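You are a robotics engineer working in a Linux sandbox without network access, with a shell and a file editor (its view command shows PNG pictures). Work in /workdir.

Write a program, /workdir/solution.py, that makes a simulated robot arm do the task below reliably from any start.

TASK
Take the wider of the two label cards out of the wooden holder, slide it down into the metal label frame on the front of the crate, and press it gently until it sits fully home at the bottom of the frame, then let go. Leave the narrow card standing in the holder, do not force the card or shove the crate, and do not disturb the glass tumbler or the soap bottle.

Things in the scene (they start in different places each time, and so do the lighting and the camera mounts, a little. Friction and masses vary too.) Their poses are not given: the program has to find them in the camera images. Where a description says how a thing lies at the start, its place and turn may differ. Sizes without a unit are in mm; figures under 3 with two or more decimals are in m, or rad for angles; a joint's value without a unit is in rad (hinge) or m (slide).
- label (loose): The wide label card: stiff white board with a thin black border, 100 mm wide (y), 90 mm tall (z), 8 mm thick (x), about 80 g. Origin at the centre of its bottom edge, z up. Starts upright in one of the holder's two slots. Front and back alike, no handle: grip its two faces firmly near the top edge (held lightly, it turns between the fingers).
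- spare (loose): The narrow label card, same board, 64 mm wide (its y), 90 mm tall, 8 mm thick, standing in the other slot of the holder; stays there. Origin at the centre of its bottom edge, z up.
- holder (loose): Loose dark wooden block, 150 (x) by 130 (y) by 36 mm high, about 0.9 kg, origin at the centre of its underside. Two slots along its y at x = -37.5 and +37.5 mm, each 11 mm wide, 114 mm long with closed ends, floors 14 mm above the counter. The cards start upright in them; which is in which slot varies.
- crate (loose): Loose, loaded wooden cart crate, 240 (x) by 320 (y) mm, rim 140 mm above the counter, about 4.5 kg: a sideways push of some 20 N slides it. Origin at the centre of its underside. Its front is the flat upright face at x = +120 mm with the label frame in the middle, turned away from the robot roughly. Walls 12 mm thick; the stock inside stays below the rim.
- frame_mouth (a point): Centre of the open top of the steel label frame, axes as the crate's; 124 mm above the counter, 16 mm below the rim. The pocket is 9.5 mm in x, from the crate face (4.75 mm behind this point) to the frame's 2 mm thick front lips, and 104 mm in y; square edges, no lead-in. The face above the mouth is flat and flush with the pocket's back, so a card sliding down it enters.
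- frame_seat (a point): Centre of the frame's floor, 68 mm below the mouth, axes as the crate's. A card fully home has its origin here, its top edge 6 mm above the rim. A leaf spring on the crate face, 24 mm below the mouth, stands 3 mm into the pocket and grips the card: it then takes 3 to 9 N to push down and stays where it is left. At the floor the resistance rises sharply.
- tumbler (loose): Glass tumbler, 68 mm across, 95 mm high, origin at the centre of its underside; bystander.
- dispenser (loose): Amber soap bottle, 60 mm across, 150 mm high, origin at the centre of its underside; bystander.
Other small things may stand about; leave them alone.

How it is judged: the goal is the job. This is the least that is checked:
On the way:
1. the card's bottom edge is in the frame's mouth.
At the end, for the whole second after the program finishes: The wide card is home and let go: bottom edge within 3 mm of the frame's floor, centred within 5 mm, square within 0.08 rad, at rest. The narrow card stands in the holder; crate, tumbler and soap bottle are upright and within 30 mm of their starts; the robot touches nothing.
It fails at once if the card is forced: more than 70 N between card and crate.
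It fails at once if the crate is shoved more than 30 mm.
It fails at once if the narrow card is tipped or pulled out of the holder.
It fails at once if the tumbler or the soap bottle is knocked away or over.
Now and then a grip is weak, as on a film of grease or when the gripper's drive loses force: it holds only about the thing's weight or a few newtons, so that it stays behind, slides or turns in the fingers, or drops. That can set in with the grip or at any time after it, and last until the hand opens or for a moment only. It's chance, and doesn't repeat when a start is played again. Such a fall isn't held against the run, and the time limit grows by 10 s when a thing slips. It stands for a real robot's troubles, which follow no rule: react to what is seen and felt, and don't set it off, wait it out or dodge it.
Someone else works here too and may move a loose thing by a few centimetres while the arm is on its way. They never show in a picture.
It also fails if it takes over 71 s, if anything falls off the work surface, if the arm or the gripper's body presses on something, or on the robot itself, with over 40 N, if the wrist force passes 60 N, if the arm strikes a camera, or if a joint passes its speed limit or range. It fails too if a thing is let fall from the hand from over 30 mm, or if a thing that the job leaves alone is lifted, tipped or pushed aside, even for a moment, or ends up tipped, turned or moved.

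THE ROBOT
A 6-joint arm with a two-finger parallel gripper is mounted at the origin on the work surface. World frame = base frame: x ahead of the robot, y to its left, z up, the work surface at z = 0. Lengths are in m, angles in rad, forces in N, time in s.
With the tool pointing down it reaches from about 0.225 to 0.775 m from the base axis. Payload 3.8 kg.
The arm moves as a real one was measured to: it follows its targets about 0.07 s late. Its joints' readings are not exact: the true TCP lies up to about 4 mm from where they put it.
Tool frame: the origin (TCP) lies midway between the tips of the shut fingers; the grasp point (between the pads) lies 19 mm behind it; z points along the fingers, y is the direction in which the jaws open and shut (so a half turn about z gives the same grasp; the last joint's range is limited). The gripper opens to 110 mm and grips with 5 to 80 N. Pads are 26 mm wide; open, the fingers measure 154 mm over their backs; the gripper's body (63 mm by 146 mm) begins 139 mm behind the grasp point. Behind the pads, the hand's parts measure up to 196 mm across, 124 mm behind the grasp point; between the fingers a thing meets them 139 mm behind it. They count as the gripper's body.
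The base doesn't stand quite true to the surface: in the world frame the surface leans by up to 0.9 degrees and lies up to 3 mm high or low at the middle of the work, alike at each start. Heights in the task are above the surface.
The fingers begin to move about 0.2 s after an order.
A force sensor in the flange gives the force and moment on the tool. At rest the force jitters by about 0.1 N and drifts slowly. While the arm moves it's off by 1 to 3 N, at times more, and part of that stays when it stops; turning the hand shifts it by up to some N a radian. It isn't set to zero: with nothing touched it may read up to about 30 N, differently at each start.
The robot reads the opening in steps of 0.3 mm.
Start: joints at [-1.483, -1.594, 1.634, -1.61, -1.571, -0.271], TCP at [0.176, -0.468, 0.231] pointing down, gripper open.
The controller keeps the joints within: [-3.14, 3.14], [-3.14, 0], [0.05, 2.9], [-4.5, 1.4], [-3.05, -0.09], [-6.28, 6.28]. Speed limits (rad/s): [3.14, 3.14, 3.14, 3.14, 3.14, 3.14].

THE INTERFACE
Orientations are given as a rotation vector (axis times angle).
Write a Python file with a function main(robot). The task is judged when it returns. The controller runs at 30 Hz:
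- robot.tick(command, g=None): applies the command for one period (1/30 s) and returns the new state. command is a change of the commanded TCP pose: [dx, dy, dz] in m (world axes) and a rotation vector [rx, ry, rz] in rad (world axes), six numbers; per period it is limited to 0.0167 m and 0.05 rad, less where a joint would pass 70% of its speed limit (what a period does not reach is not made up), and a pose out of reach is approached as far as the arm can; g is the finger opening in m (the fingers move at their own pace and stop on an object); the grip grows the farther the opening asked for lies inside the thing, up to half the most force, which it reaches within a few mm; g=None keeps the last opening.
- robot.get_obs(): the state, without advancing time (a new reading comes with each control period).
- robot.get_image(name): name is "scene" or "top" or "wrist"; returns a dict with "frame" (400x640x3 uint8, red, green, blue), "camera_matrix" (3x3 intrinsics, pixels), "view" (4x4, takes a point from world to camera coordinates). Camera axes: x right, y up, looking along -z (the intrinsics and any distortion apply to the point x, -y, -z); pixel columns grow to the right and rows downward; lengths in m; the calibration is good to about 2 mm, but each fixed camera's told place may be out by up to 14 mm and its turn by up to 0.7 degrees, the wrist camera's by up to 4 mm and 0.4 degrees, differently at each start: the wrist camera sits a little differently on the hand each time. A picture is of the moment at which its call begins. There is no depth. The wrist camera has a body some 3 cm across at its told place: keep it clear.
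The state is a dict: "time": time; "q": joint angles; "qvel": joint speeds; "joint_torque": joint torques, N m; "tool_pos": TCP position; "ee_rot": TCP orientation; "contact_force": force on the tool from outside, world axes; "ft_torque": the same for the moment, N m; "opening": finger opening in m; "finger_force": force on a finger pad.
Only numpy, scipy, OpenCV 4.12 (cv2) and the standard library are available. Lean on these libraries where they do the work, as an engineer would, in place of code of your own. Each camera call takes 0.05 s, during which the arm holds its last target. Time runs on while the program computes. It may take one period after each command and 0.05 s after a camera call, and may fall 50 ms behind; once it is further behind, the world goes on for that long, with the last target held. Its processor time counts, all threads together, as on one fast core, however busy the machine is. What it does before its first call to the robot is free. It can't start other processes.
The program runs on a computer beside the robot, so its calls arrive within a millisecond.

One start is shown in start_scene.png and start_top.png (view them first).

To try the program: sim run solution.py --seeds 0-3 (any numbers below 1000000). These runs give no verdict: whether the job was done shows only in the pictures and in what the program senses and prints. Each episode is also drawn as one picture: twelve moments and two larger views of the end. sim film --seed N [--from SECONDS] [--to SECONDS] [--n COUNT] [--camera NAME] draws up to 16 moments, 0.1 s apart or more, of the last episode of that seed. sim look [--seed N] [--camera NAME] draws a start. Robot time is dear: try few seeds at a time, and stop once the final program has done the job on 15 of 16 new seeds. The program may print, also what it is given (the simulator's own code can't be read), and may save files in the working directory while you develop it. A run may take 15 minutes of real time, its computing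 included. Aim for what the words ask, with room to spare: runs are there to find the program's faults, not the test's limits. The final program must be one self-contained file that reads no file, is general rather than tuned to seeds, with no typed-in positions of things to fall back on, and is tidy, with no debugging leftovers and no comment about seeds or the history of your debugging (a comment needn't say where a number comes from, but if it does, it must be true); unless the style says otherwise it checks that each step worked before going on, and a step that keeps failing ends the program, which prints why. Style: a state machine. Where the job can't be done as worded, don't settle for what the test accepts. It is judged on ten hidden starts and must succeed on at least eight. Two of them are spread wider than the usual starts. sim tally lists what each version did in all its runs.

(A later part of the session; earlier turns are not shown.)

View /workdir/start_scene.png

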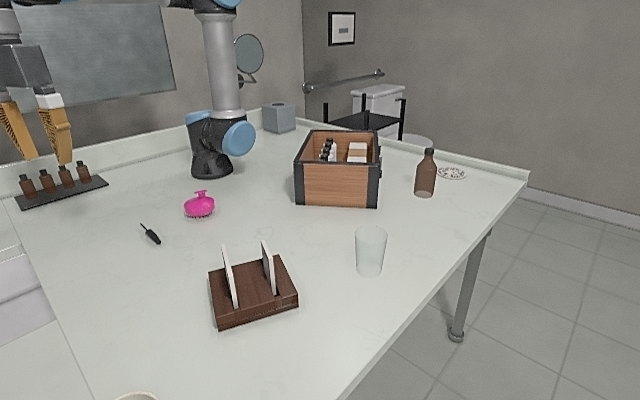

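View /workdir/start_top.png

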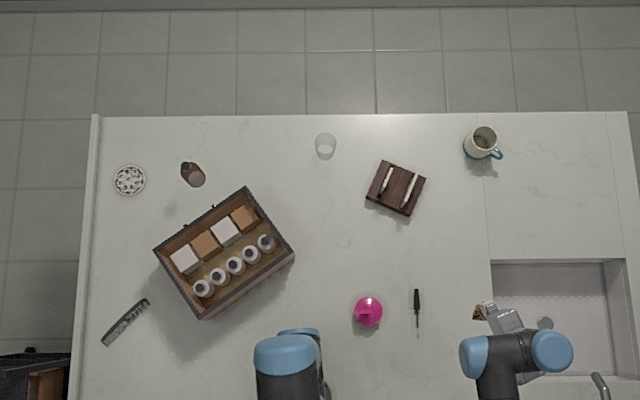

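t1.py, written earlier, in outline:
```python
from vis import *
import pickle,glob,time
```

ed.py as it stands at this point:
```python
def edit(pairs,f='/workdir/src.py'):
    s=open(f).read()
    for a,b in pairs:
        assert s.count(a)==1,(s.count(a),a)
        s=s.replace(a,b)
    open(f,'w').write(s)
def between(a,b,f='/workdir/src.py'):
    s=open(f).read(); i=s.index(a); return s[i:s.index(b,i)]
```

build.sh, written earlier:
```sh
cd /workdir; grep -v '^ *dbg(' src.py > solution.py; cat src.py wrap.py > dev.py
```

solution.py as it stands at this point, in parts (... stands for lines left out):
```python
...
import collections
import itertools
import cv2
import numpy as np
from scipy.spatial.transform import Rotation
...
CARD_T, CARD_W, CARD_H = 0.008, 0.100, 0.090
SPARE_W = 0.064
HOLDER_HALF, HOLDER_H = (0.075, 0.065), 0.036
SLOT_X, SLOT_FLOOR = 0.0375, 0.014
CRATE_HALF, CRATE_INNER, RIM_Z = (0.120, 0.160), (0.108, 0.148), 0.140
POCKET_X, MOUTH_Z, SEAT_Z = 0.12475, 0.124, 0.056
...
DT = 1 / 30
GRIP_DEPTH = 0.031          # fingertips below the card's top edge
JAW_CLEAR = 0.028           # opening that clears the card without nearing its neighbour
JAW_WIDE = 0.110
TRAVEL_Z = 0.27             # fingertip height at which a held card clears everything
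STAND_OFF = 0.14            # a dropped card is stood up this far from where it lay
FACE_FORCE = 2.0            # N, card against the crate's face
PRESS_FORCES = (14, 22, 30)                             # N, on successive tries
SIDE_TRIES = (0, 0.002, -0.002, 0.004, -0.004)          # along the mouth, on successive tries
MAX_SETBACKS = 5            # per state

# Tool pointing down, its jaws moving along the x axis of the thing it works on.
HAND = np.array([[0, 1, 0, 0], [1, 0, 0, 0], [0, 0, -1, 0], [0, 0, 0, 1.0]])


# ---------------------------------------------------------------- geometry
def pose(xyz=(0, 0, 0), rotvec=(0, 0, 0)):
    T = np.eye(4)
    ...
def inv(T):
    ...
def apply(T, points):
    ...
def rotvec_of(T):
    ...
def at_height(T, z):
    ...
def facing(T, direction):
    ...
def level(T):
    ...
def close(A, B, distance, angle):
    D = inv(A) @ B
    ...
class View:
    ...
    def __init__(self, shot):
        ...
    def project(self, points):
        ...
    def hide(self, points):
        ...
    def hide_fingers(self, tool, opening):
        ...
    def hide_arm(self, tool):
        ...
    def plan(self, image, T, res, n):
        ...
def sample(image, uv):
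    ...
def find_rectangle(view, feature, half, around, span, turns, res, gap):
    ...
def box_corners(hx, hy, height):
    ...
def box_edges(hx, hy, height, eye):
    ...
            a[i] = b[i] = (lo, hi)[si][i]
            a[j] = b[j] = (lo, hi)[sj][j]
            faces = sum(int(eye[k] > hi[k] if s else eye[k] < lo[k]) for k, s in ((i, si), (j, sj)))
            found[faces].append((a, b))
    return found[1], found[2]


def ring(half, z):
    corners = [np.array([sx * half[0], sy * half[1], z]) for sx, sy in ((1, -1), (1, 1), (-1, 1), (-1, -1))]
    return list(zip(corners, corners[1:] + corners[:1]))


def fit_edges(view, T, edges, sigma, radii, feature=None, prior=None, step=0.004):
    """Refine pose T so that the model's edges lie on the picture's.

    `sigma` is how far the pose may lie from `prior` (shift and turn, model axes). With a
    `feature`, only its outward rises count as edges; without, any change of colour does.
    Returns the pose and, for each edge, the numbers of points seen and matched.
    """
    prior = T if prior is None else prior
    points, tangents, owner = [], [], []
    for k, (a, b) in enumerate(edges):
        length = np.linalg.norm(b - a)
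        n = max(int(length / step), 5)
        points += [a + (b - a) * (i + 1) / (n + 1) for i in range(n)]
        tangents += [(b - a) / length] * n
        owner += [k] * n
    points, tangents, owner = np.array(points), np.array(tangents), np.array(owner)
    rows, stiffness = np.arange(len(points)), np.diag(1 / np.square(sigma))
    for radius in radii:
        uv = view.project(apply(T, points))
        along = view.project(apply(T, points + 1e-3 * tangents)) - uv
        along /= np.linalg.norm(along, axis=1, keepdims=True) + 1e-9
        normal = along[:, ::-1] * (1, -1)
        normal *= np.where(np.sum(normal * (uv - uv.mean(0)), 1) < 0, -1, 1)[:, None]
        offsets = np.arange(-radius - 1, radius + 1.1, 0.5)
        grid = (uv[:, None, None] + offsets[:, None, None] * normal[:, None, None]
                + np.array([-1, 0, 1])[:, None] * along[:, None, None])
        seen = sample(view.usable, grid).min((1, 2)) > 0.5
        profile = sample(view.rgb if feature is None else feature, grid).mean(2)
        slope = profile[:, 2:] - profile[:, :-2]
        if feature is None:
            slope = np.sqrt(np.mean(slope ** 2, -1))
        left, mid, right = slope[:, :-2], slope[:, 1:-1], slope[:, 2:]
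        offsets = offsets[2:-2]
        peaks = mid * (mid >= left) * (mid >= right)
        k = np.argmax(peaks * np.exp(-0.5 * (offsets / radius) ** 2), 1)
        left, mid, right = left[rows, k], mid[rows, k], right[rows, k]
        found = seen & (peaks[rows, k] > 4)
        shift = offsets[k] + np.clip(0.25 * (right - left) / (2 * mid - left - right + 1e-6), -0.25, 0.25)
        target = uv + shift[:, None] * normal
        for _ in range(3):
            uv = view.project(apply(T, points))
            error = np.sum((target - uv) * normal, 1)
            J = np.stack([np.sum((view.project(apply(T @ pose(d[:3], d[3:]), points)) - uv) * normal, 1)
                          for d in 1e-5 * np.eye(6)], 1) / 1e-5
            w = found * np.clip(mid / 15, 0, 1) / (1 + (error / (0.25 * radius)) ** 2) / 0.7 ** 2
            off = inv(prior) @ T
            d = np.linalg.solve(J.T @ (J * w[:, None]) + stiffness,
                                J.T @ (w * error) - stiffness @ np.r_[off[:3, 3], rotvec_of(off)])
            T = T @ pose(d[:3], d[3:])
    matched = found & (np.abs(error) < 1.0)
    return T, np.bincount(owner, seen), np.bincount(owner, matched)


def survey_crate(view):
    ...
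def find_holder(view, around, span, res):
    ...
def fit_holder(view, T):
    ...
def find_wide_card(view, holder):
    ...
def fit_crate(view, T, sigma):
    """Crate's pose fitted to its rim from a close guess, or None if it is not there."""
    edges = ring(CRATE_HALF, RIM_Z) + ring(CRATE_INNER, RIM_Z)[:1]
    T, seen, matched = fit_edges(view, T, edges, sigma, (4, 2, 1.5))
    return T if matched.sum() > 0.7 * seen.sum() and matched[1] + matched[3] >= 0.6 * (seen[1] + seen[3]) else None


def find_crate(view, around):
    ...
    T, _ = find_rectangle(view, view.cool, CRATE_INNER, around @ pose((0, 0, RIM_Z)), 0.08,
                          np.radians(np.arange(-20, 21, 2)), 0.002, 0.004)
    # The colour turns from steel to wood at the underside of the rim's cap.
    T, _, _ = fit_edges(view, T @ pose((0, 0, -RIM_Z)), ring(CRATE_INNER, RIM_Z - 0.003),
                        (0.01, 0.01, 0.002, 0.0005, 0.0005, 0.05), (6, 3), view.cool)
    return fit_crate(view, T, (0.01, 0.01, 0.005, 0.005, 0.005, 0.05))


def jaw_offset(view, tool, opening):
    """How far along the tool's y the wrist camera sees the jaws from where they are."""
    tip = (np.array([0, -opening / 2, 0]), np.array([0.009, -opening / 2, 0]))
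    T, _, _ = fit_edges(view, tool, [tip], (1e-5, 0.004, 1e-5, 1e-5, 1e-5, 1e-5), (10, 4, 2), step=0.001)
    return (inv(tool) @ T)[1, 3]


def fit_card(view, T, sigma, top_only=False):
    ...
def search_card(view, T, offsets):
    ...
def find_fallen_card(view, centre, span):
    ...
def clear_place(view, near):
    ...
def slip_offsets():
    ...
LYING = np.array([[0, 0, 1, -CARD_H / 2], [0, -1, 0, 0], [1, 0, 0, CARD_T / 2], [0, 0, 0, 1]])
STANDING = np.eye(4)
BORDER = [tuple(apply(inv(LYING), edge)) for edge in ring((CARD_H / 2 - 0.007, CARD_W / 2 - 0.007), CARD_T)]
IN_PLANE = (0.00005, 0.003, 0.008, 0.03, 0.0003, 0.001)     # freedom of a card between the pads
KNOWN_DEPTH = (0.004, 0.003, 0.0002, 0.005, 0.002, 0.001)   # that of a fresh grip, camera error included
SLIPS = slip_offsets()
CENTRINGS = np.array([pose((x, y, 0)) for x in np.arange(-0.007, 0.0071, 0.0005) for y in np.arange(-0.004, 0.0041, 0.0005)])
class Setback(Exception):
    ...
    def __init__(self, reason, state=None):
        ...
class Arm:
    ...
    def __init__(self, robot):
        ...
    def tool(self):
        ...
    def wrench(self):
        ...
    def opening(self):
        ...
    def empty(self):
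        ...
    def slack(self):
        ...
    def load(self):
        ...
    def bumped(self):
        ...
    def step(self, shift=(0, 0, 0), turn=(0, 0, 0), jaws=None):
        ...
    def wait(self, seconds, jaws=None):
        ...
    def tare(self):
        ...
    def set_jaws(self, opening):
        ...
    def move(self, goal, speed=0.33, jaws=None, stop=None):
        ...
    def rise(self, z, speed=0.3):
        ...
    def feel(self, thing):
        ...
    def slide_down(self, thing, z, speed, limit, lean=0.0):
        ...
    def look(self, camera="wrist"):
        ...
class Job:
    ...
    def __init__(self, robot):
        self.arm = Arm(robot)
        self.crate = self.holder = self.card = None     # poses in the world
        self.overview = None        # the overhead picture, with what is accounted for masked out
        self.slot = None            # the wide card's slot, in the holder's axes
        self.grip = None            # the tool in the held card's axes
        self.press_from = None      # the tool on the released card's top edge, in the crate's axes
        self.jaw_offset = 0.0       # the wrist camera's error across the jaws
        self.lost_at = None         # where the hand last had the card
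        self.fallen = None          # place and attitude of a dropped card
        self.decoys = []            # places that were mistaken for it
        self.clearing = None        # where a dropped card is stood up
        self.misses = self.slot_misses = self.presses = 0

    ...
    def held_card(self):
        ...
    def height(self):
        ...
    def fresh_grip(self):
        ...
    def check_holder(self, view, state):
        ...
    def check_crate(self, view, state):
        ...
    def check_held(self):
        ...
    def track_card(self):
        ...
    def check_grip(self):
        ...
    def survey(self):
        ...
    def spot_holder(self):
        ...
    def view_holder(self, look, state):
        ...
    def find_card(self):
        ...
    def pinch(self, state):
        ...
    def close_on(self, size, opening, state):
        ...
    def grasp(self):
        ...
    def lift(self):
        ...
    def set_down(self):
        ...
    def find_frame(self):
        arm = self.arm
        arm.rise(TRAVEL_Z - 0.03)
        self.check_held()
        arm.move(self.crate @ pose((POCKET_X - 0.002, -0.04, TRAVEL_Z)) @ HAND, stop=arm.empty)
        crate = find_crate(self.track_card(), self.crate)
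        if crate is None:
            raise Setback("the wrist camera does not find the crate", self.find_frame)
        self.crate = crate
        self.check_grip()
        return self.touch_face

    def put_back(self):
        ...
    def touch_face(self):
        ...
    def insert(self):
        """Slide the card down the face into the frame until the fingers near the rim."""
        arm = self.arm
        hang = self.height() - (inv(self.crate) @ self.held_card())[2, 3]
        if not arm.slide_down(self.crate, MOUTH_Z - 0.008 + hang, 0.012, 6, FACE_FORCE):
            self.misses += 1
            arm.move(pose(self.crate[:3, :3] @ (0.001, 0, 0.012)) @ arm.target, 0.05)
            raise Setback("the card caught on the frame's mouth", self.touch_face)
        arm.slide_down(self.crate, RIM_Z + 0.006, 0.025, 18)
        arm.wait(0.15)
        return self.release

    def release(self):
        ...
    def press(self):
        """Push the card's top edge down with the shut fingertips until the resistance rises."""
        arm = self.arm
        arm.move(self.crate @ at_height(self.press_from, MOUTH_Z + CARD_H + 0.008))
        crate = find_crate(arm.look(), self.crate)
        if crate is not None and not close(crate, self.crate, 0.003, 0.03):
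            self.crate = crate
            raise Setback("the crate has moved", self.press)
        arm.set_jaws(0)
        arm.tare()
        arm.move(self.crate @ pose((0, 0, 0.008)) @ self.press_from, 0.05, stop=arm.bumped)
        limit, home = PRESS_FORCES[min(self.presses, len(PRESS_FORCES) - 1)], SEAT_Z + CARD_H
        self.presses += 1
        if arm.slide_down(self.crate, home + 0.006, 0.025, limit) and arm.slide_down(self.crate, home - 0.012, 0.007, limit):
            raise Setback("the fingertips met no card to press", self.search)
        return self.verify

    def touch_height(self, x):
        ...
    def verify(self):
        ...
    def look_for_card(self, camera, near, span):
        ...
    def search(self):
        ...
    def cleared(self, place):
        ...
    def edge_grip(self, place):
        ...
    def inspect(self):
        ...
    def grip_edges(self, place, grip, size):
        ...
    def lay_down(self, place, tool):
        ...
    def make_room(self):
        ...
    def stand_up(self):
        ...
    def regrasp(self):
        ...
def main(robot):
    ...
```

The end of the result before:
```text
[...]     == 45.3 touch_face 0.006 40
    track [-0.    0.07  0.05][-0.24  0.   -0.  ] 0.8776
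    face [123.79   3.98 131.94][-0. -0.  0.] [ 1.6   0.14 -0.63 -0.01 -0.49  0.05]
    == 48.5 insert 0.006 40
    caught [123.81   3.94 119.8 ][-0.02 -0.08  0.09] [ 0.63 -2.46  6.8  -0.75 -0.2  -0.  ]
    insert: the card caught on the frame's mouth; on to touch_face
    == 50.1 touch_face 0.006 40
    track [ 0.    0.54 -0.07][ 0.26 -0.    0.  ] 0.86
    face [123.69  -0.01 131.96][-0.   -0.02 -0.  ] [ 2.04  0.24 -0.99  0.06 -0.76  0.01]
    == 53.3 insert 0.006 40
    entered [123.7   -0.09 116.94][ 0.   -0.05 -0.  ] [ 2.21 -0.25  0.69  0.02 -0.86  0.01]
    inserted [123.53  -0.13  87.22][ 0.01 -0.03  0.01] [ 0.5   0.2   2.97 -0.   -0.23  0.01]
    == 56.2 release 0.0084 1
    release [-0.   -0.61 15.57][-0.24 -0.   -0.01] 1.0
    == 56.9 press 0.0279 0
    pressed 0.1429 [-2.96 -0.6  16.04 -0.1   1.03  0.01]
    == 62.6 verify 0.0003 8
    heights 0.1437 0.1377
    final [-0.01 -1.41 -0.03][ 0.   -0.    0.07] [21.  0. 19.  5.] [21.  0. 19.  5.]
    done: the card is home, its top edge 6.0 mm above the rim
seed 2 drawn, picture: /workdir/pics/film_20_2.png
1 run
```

```bash
cd /workdir; cat > t8.py <<'E'
from t1 import draw,pickle,glob,time
import dev
from dev import *
ims=[]
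for f,t in (('17886268',24.4),('88521608',9.1),('88521575',8.3)):
    p,l=pickle.load(open(f'data/run_{f}.pkl','rb'))
    C=survey_crate(View(p[0][2]))
    n,o,d=min(p,key=lambda x:abs(x[1]['time']-t));v=View(d);tool=pose(o['tool_pos'],o['ee_rot']);v.hide_fingers(tool,o['opening'])
    v.hide(apply(tool@inv(pose((0,0,.059))@HAND),box_corners(.005,.051,.09)))
    L=[];od=dev.dbg;dev.dbg=lambda *a:(L.append(a),od(*a));find_crate(v,C);dev.dbg=od
    im=cv2.resize(d['frame'][...,::-1],None,fx=6,fy=6,interpolation=cv2.INTER_CUBIC)
    for a,b in ring(CRATE_HALF,RIM_Z):
        for q in np.linspace(a,b,40): cv2.circle(im,tuple(((v.project(apply(L[0][1],q))+.5)*6).astype(int)),1,(0,255,0),-1)
    ims.append(im[180:600,1950:3750])
cv2.imwrite('m.png',np.vstack(ims))
E
python3 t8.py
```

View /workdir/m.png

```text
crate [509.09 133.65   2.97][ -0.2    0.03 -15.25] [19.  0. 77. 60. 20.] [14.  0. 77. 26. 20.]
crate [508.3   50.35   1.71][ -0.36   0.23 -46.02] [39.  0. 63. 60. 23.] [30.  0. 63. 48. 20.]
crate [562.1  197.78   4.35][-0.05  0.02 19.07] [39.  0. 65. 60. 13.] [28.  0. 65. 49. 13.]
```

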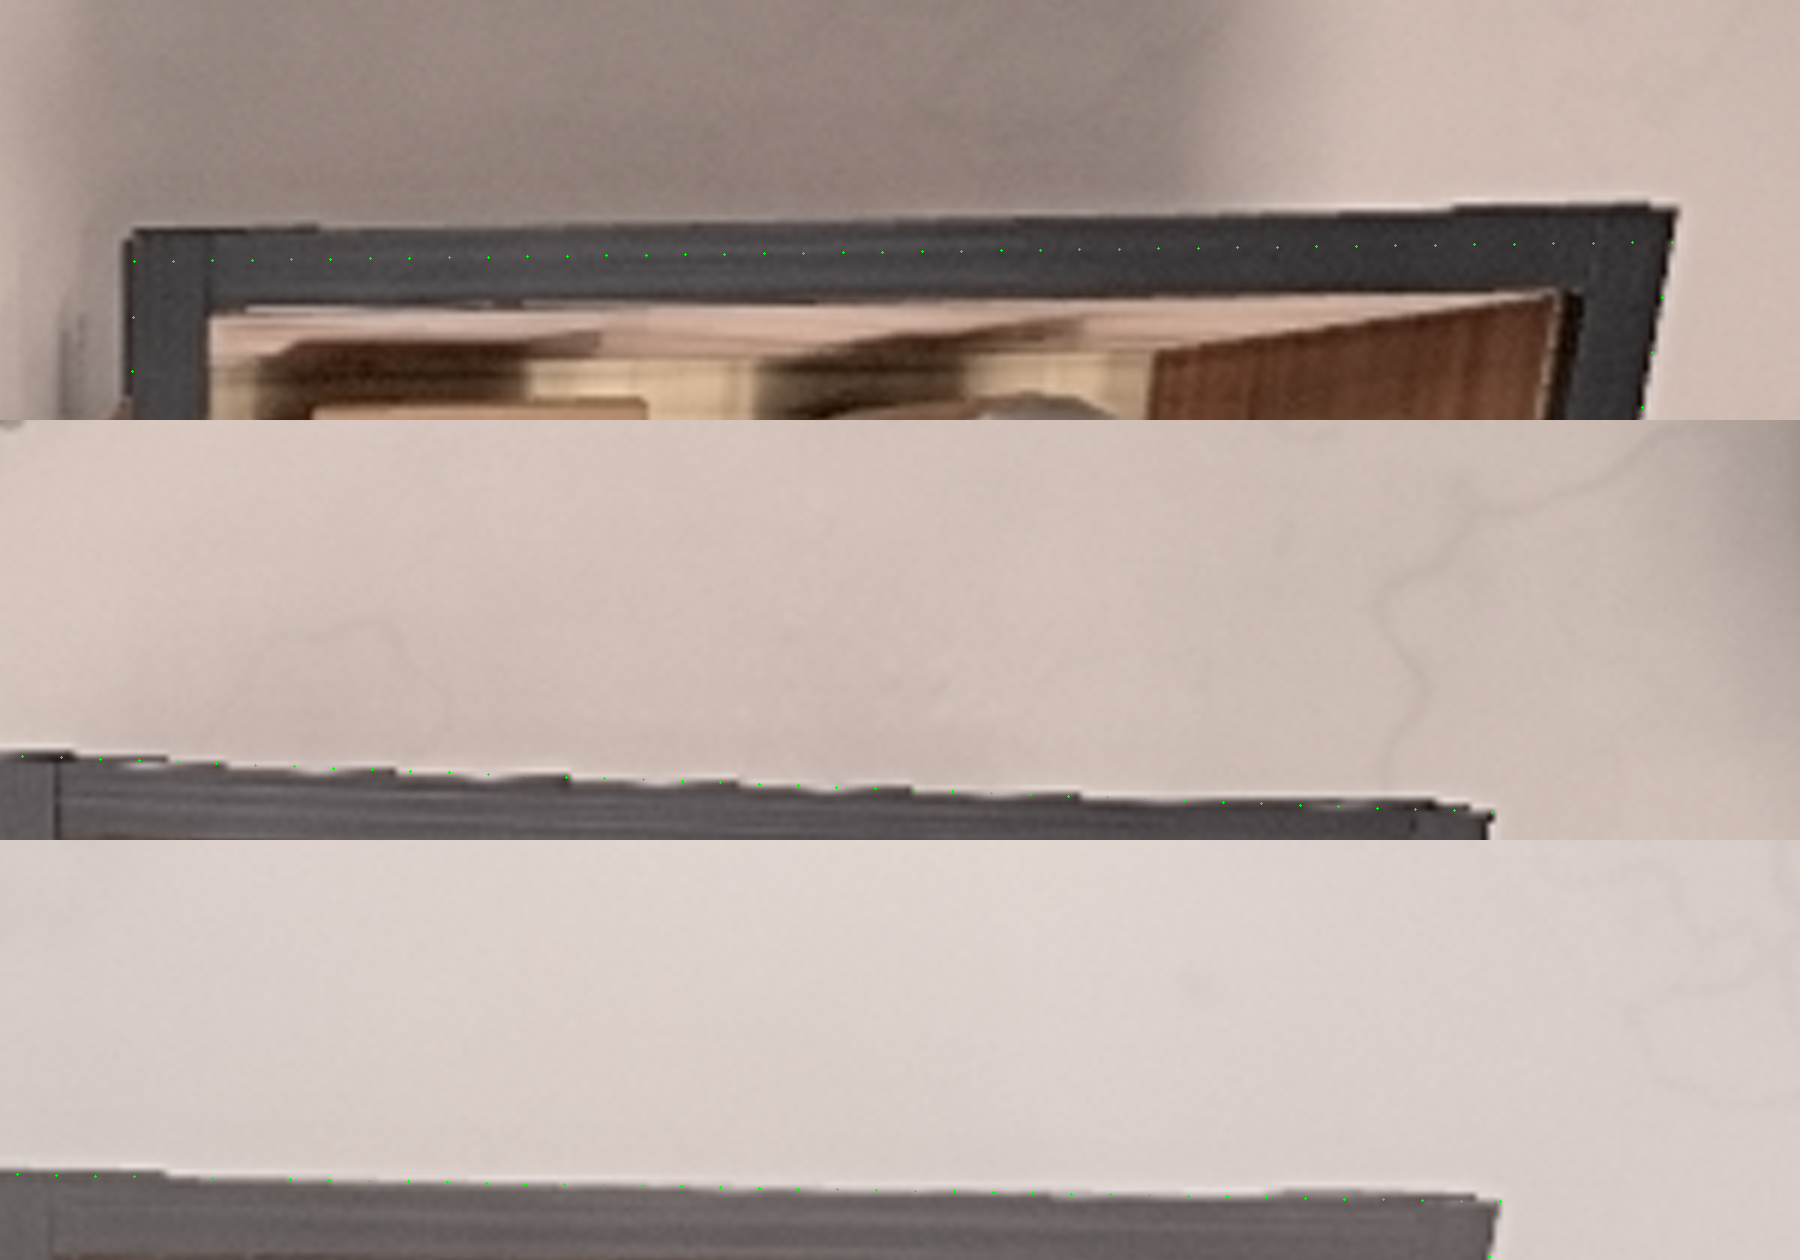

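```bash
cd /workdir; python3 - <<'E'
from ed import *
edit([
("def ring(half, z):\n","def ring(half, z, trim=0.0):\n    \"\"\"Sides of a level rectangle (+x, +y, -x, -y), less a share `trim` at either end.\"\"\"\n"),
("    return list(zip(corners, corners[1:] + corners[:1]))","    return [(a + trim * (b - a), b - trim * (b - a)) for a, b in zip(corners, corners[1:] + corners[:1])]"),
("feature=None, prior=None, step=0.004):","feature=None, step=0.004, contrast=4):"),
("may lie from `prior` (shift","may lie from T (shift"),
("    prior = T if prior is None else prior\n","    prior = T\n"),
("(peaks[rows, k] > 4)","(peaks[rows, k] > contrast)"),
(between("    edges = ring(CRATE_HALF, RIM_Z) + ring","def jaw_offset"),'''    # Left out are the brackets at the corners and the inner edges whose side face shows.
    edges = ring(CRATE_HALF, RIM_Z, 0.13) + ring(CRATE_INNER, RIM_Z)[:1]
    T, seen, matched = fit_edges(view, T, edges, sigma, (4, 2, 1.5), contrast=7)
    dbg('crate', T, seen, matched)
    return T if matched.sum() > 0.6 * seen.sum() and matched[3] > 0.5 * seen[3] else None


def find_crate(view, around):
    """Rough and fitted pose of the crate near `around` in a wrist picture; the latter may be None."""
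    T, _ = find_rectangle(view, view.cool, CRATE_INNER, level(around) @ pose((0, 0, RIM_Z)), 0.08,
                          np.radians(np.arange(-20, 21, 2)), 0.002, 0.004)
    rough = T @ pose((0, 0, -RIM_Z))
    rim = ring(CRATE_HALF, RIM_Z, 0.13) + ring(CRATE_INNER, RIM_Z, 0.1)
    fits = [fit_edges(view, rough @ pose((0, y, 0)), rim, (0.01, 0.01, 0.003, 0.001, 0.001, 0.05),
                      (6, 3, 2), contrast=8) for y in (0, -0.006, 0.006, -0.012, 0.012)]
    T, _, _ = max(fits, key=lambda fit: fit[2].sum() - 700 * abs((inv(rough) @ fit[0])[1, 3]))
    return rough, fit_crate(view, T, (0.01, 0.01, 0.005, 0.005, 0.005, 0.05))


'''),
('''        crate = find_crate(self.track_card(), self.crate)
        if crate is None:
''','''        self.crate, crate = find_crate(self.track_card(), self.crate)
        if crate is None:
            self.crate_looks += 1
'''),
("        arm.move(self.crate @ pose((POCKET_X - 0.002, -0.04, TRAVEL_Z)) @ HAND, stop=arm.empty)","        x, y = CRATE_VIEWS[self.crate_looks % len(CRATE_VIEWS)]\n        arm.move(self.crate @ pose((POCKET_X + x, y, TRAVEL_Z)) @ HAND, stop=arm.empty)"),
("MAX_SETBACKS = 5 ","CRATE_VIEWS = ((-0.002, -0.04), (-0.03, -0.07), (0, -0.02))     # hand off the mouth, on successive tries\nMAX_SETBACKS = 5 "),
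("self.misses = self.slot_misses =","self.crate_looks = self.misses = self.slot_misses ="),
("        crate = find_crate(arm.look(), self.crate)","        _, crate = find_crate(arm.look(), self.crate)"),
("not close(crate, self.crate, 0.003, 0.03):\n            self.crate = crate","not close(at_height(crate, 0), at_height(self.crate, 0), 0.004, 0.03):\n            self.crate = crate"),
("MOUTH_Z - 0.008 + hang","MOUTH_Z - 0.011 + hang"),
])
E
sh build.sh; cat > t9.py <<'E'
from t1 import draw,pickle,glob,time
import dev,sys
from dev import *
ims=[]
for f in (sys.argv[1:] or sorted(glob.glob('data/run_*'))):
    p,l=pickle.load(open(f,'rb'))
    C=survey_crate(View(p[0][2]));k=0
    for n,o,d in p:
        tool=pose(o['tool_pos'],o['ee_rot']);q=(inv(C)@tool)[:3,3]
        if n!='wrist' or np.hypot(q[0]-.12,q[1])>.06 or q[2]<.2 or o['opening']>.01: continue
        v=View(d);v.hide_fingers(tool,o['opening']);v.hide(apply(tool@inv(pose((0,0,.059))@HAND),box_corners(.007,.051,.09)))
        if k==0:
            print(f);t=time.process_time();C0=C;C=find_crate(v,C)[1];t=time.process_time()-t
            od=dev.dbg;dev.dbg=lambda *a:0
            r=[find_crate(v,C0@pose((*np.random.uniform(-.04,.04,2),0),(0,0,np.random.uniform(-.2,.2))))[1] for _ in range(5)];dev.dbg=od
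            print('   spread',[None if x is None else round(float(np.linalg.norm((inv(C)@x)[:2,3]))*1e3,1) for x in r],round(t,2))
        elif q[2]<.25:
            C=fit_crate(v,C,(0.01, 0.01, 0.0005, 0.001, 0.001, 0.02))
            im=v.plan(v.rgb,C@pose((POCKET_X,-.052,MOUTH_Z)),.0001,170)[...,::-1].astype('u1').copy()
            for x in range(0,341,20): im[170,x:x+6]=(0,255,0)
            for y in range(0,341,20): im[y:y+6,217]=(0,255,0)
            ims.append(im);break
        k+=1
while len(ims)%5: ims.append(ims[0]*0)
cv2.imwrite('m.png',np.vstack([np.hstack(ims[i:i+5]) for i in range(0,len(ims),5)]))
E
python3 t9.py
```

View /workdir/m.png

```text
data/run_16052709.pkl
crate [465.85 158.94   4.33][-0.37  0.07  1.5 ] [ 9.  0. 59. 44. 20.] [ 9.  0. 59. 44. 17.]
   spread [0.0, 0.0, 0.0, 0.0, 0.0] 0.14
crate [466.08 159.19   4.59][-0.39  0.09  1.48] [16.  0. 59. 44. 23.] [16.  0. 59. 44. 19.]
data/run_17802899.pkl
crate [483.83 264.23   4.24][-0.15  0.05 -6.74] [ 6.  0. 59. 44. 14.] [ 6.  0. 56. 44. 14.]
   spread [0.0, 0.1, 0.1, 0.1, 0.1] 0.15
crate [483.59 264.73   4.21][-0.16  0.06 -6.76] [17.  0. 59. 44. 24.] [16.  0. 58. 39. 21.]
data/run_17802915.pkl
crate [410.32 233.85   5.34][-0.4   0.08 -9.16] [10.  0. 59. 44. 18.] [ 7.  0. 59. 44. 16.]
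   spread [0.0, 0.0, 0.0, 0.0, 0.0] 0.11
crate [410.07 233.96   5.2 ][-0.43  0.09 -9.05] [17.  0. 59. 44. 24.] [12.  0. 59. 44. 23.]
data/run_17886268.pkl
crate [507.29 128.77   2.43][ -0.37   0.07 -15.08] [10.  0. 59. 44. 20.] [10.  0. 59. 44. 20.]
   spread [0.0, 0.0, 0.0, 0.0, 0.0] 0.12
crate [507.24 128.88   2.43][ -0.38   0.08 -15.09] [17.  0. 59. 44. 24.] [17.  0. 59. 44. 24.]
data/run_88140573.pkl
crate [476.47 239.76   3.52][ 0.09  0.   23.1 ] [14.  0. 59. 44. 21.] [12.  0. 59. 44. 21.]
   spread [0.0, 0.0, 0.0, 0.0, 0.0] 0.14
crate [476.5  240.16   3.46][ 0.09  0.   23.11] [16.  0. 41. 44. 26.] [12.  0. 41. 44. 26.]
data/run_88410317.pkl
crate [480.05  49.38   5.25][-0.46  0.12 -9.15] [13.  0. 59. 44. 22.] [12.  0. 59. 44. 19.]
   spread [0.0, 0.0, 0.0, 0.0, 0.0] 0.11
crate [480.26  49.83   5.31][-0.49  0.13 -9.1 ] [16.  0. 47. 44. 27.] [11.  0. 47. 39. 21.]
data/run_88521376.pkl
crate [453.75 157.03   3.94][-0.12 -0.01 14.07] [28.  0. 56. 44. 15.] [25.  0. 56. 44. 15.]
   spread [0.0, 0.0, 0.0, 0.0, 0.0] 0.12
crate [453.6  157.22   3.85][-0.14 -0.01 14.11] [17.  0. 59. 44. 24.] [13.  0. 59. 44. 24.]
data/run_88521574.pkl
crate [427.32 -46.15   5.35][ -0.45   0.14 -17.61] [12.  0. 59. 44. 24.] [ 8.  0. 59. 44. 24.]
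   spread [0.0, 0.0, None, 0.0, 0.0] 0.13
crate [427.27 -45.92   5.15][ -0.48   0.14 -17.6 ] [17.  0. 59. 44. 24.] [13.  0. 59. 44. 24.]
data/run_88521575.pkl
crate [562.01 197.88   4.3 ][-0.02  0.04 19.05] [28.  0. 55. 44. 13.] [23.  0. 55. 44. 12.]
   spread [0.0, 0.0, 0.0, 0.0, 0.0] 0.11
crate [562.12 198.3    4.67][-0.03  0.05 19.05] [17.  0. 59. 44. 24.] [14.  0. 59. 44. 19.]
data/run_88521608.pkl
crate [508.53  50.49   1.73][ -0.36   0.2  -46.01] [29.  0. 53. 44. 13.] [25.  0. 53. 42. 13.]
   spread [0.0, 0.0, 0.0, 0.0, 0.0] 0.16
crate [508.88  50.5    1.95][ -0.37   0.21 -46.06] [17.  0. 59. 44. 24.] [16.  0. 59. 39. 24.]
data/run_88546705.pkl
crate [557.9   55.34   1.92][ -0.13   0.01 -16.69] [10.  0. 59. 44. 17.] [10.  0. 59. 44. 17.]
   spread [0.0, 0.0, 0.0, 0.0, 0.0] 0.12
crate [557.77  55.72   1.83][ -0.13   0.01 -16.7 ] [17.  0. 59. 44. 24.] [14.  0. 59. 41. 15.]
data/run_88546961.pkl
crate [582.23 134.51  -3.02][ -0.42   0.16 -23.65] [32.  0. 58. 44. 16.] [27.  0. 58. 44. 12.]
   spread [0.0, 0.0, 0.0, 0.0, 0.0] 0.13
crate [582.2  134.72  -2.82][ -0.43   0.17 -23.65] [17.  0. 59. 44. 25.] [13.  0. 59. 44. 21.]
data/run_88623776.pkl
crate [507.52 128.67   2.87][ -0.36   0.06 -15.09] [10.  0. 59. 44. 19.] [10.  0. 59. 43. 19.]
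   spread [0.0, 0.0, 0.0, 0.0, 0.0] 0.14
```

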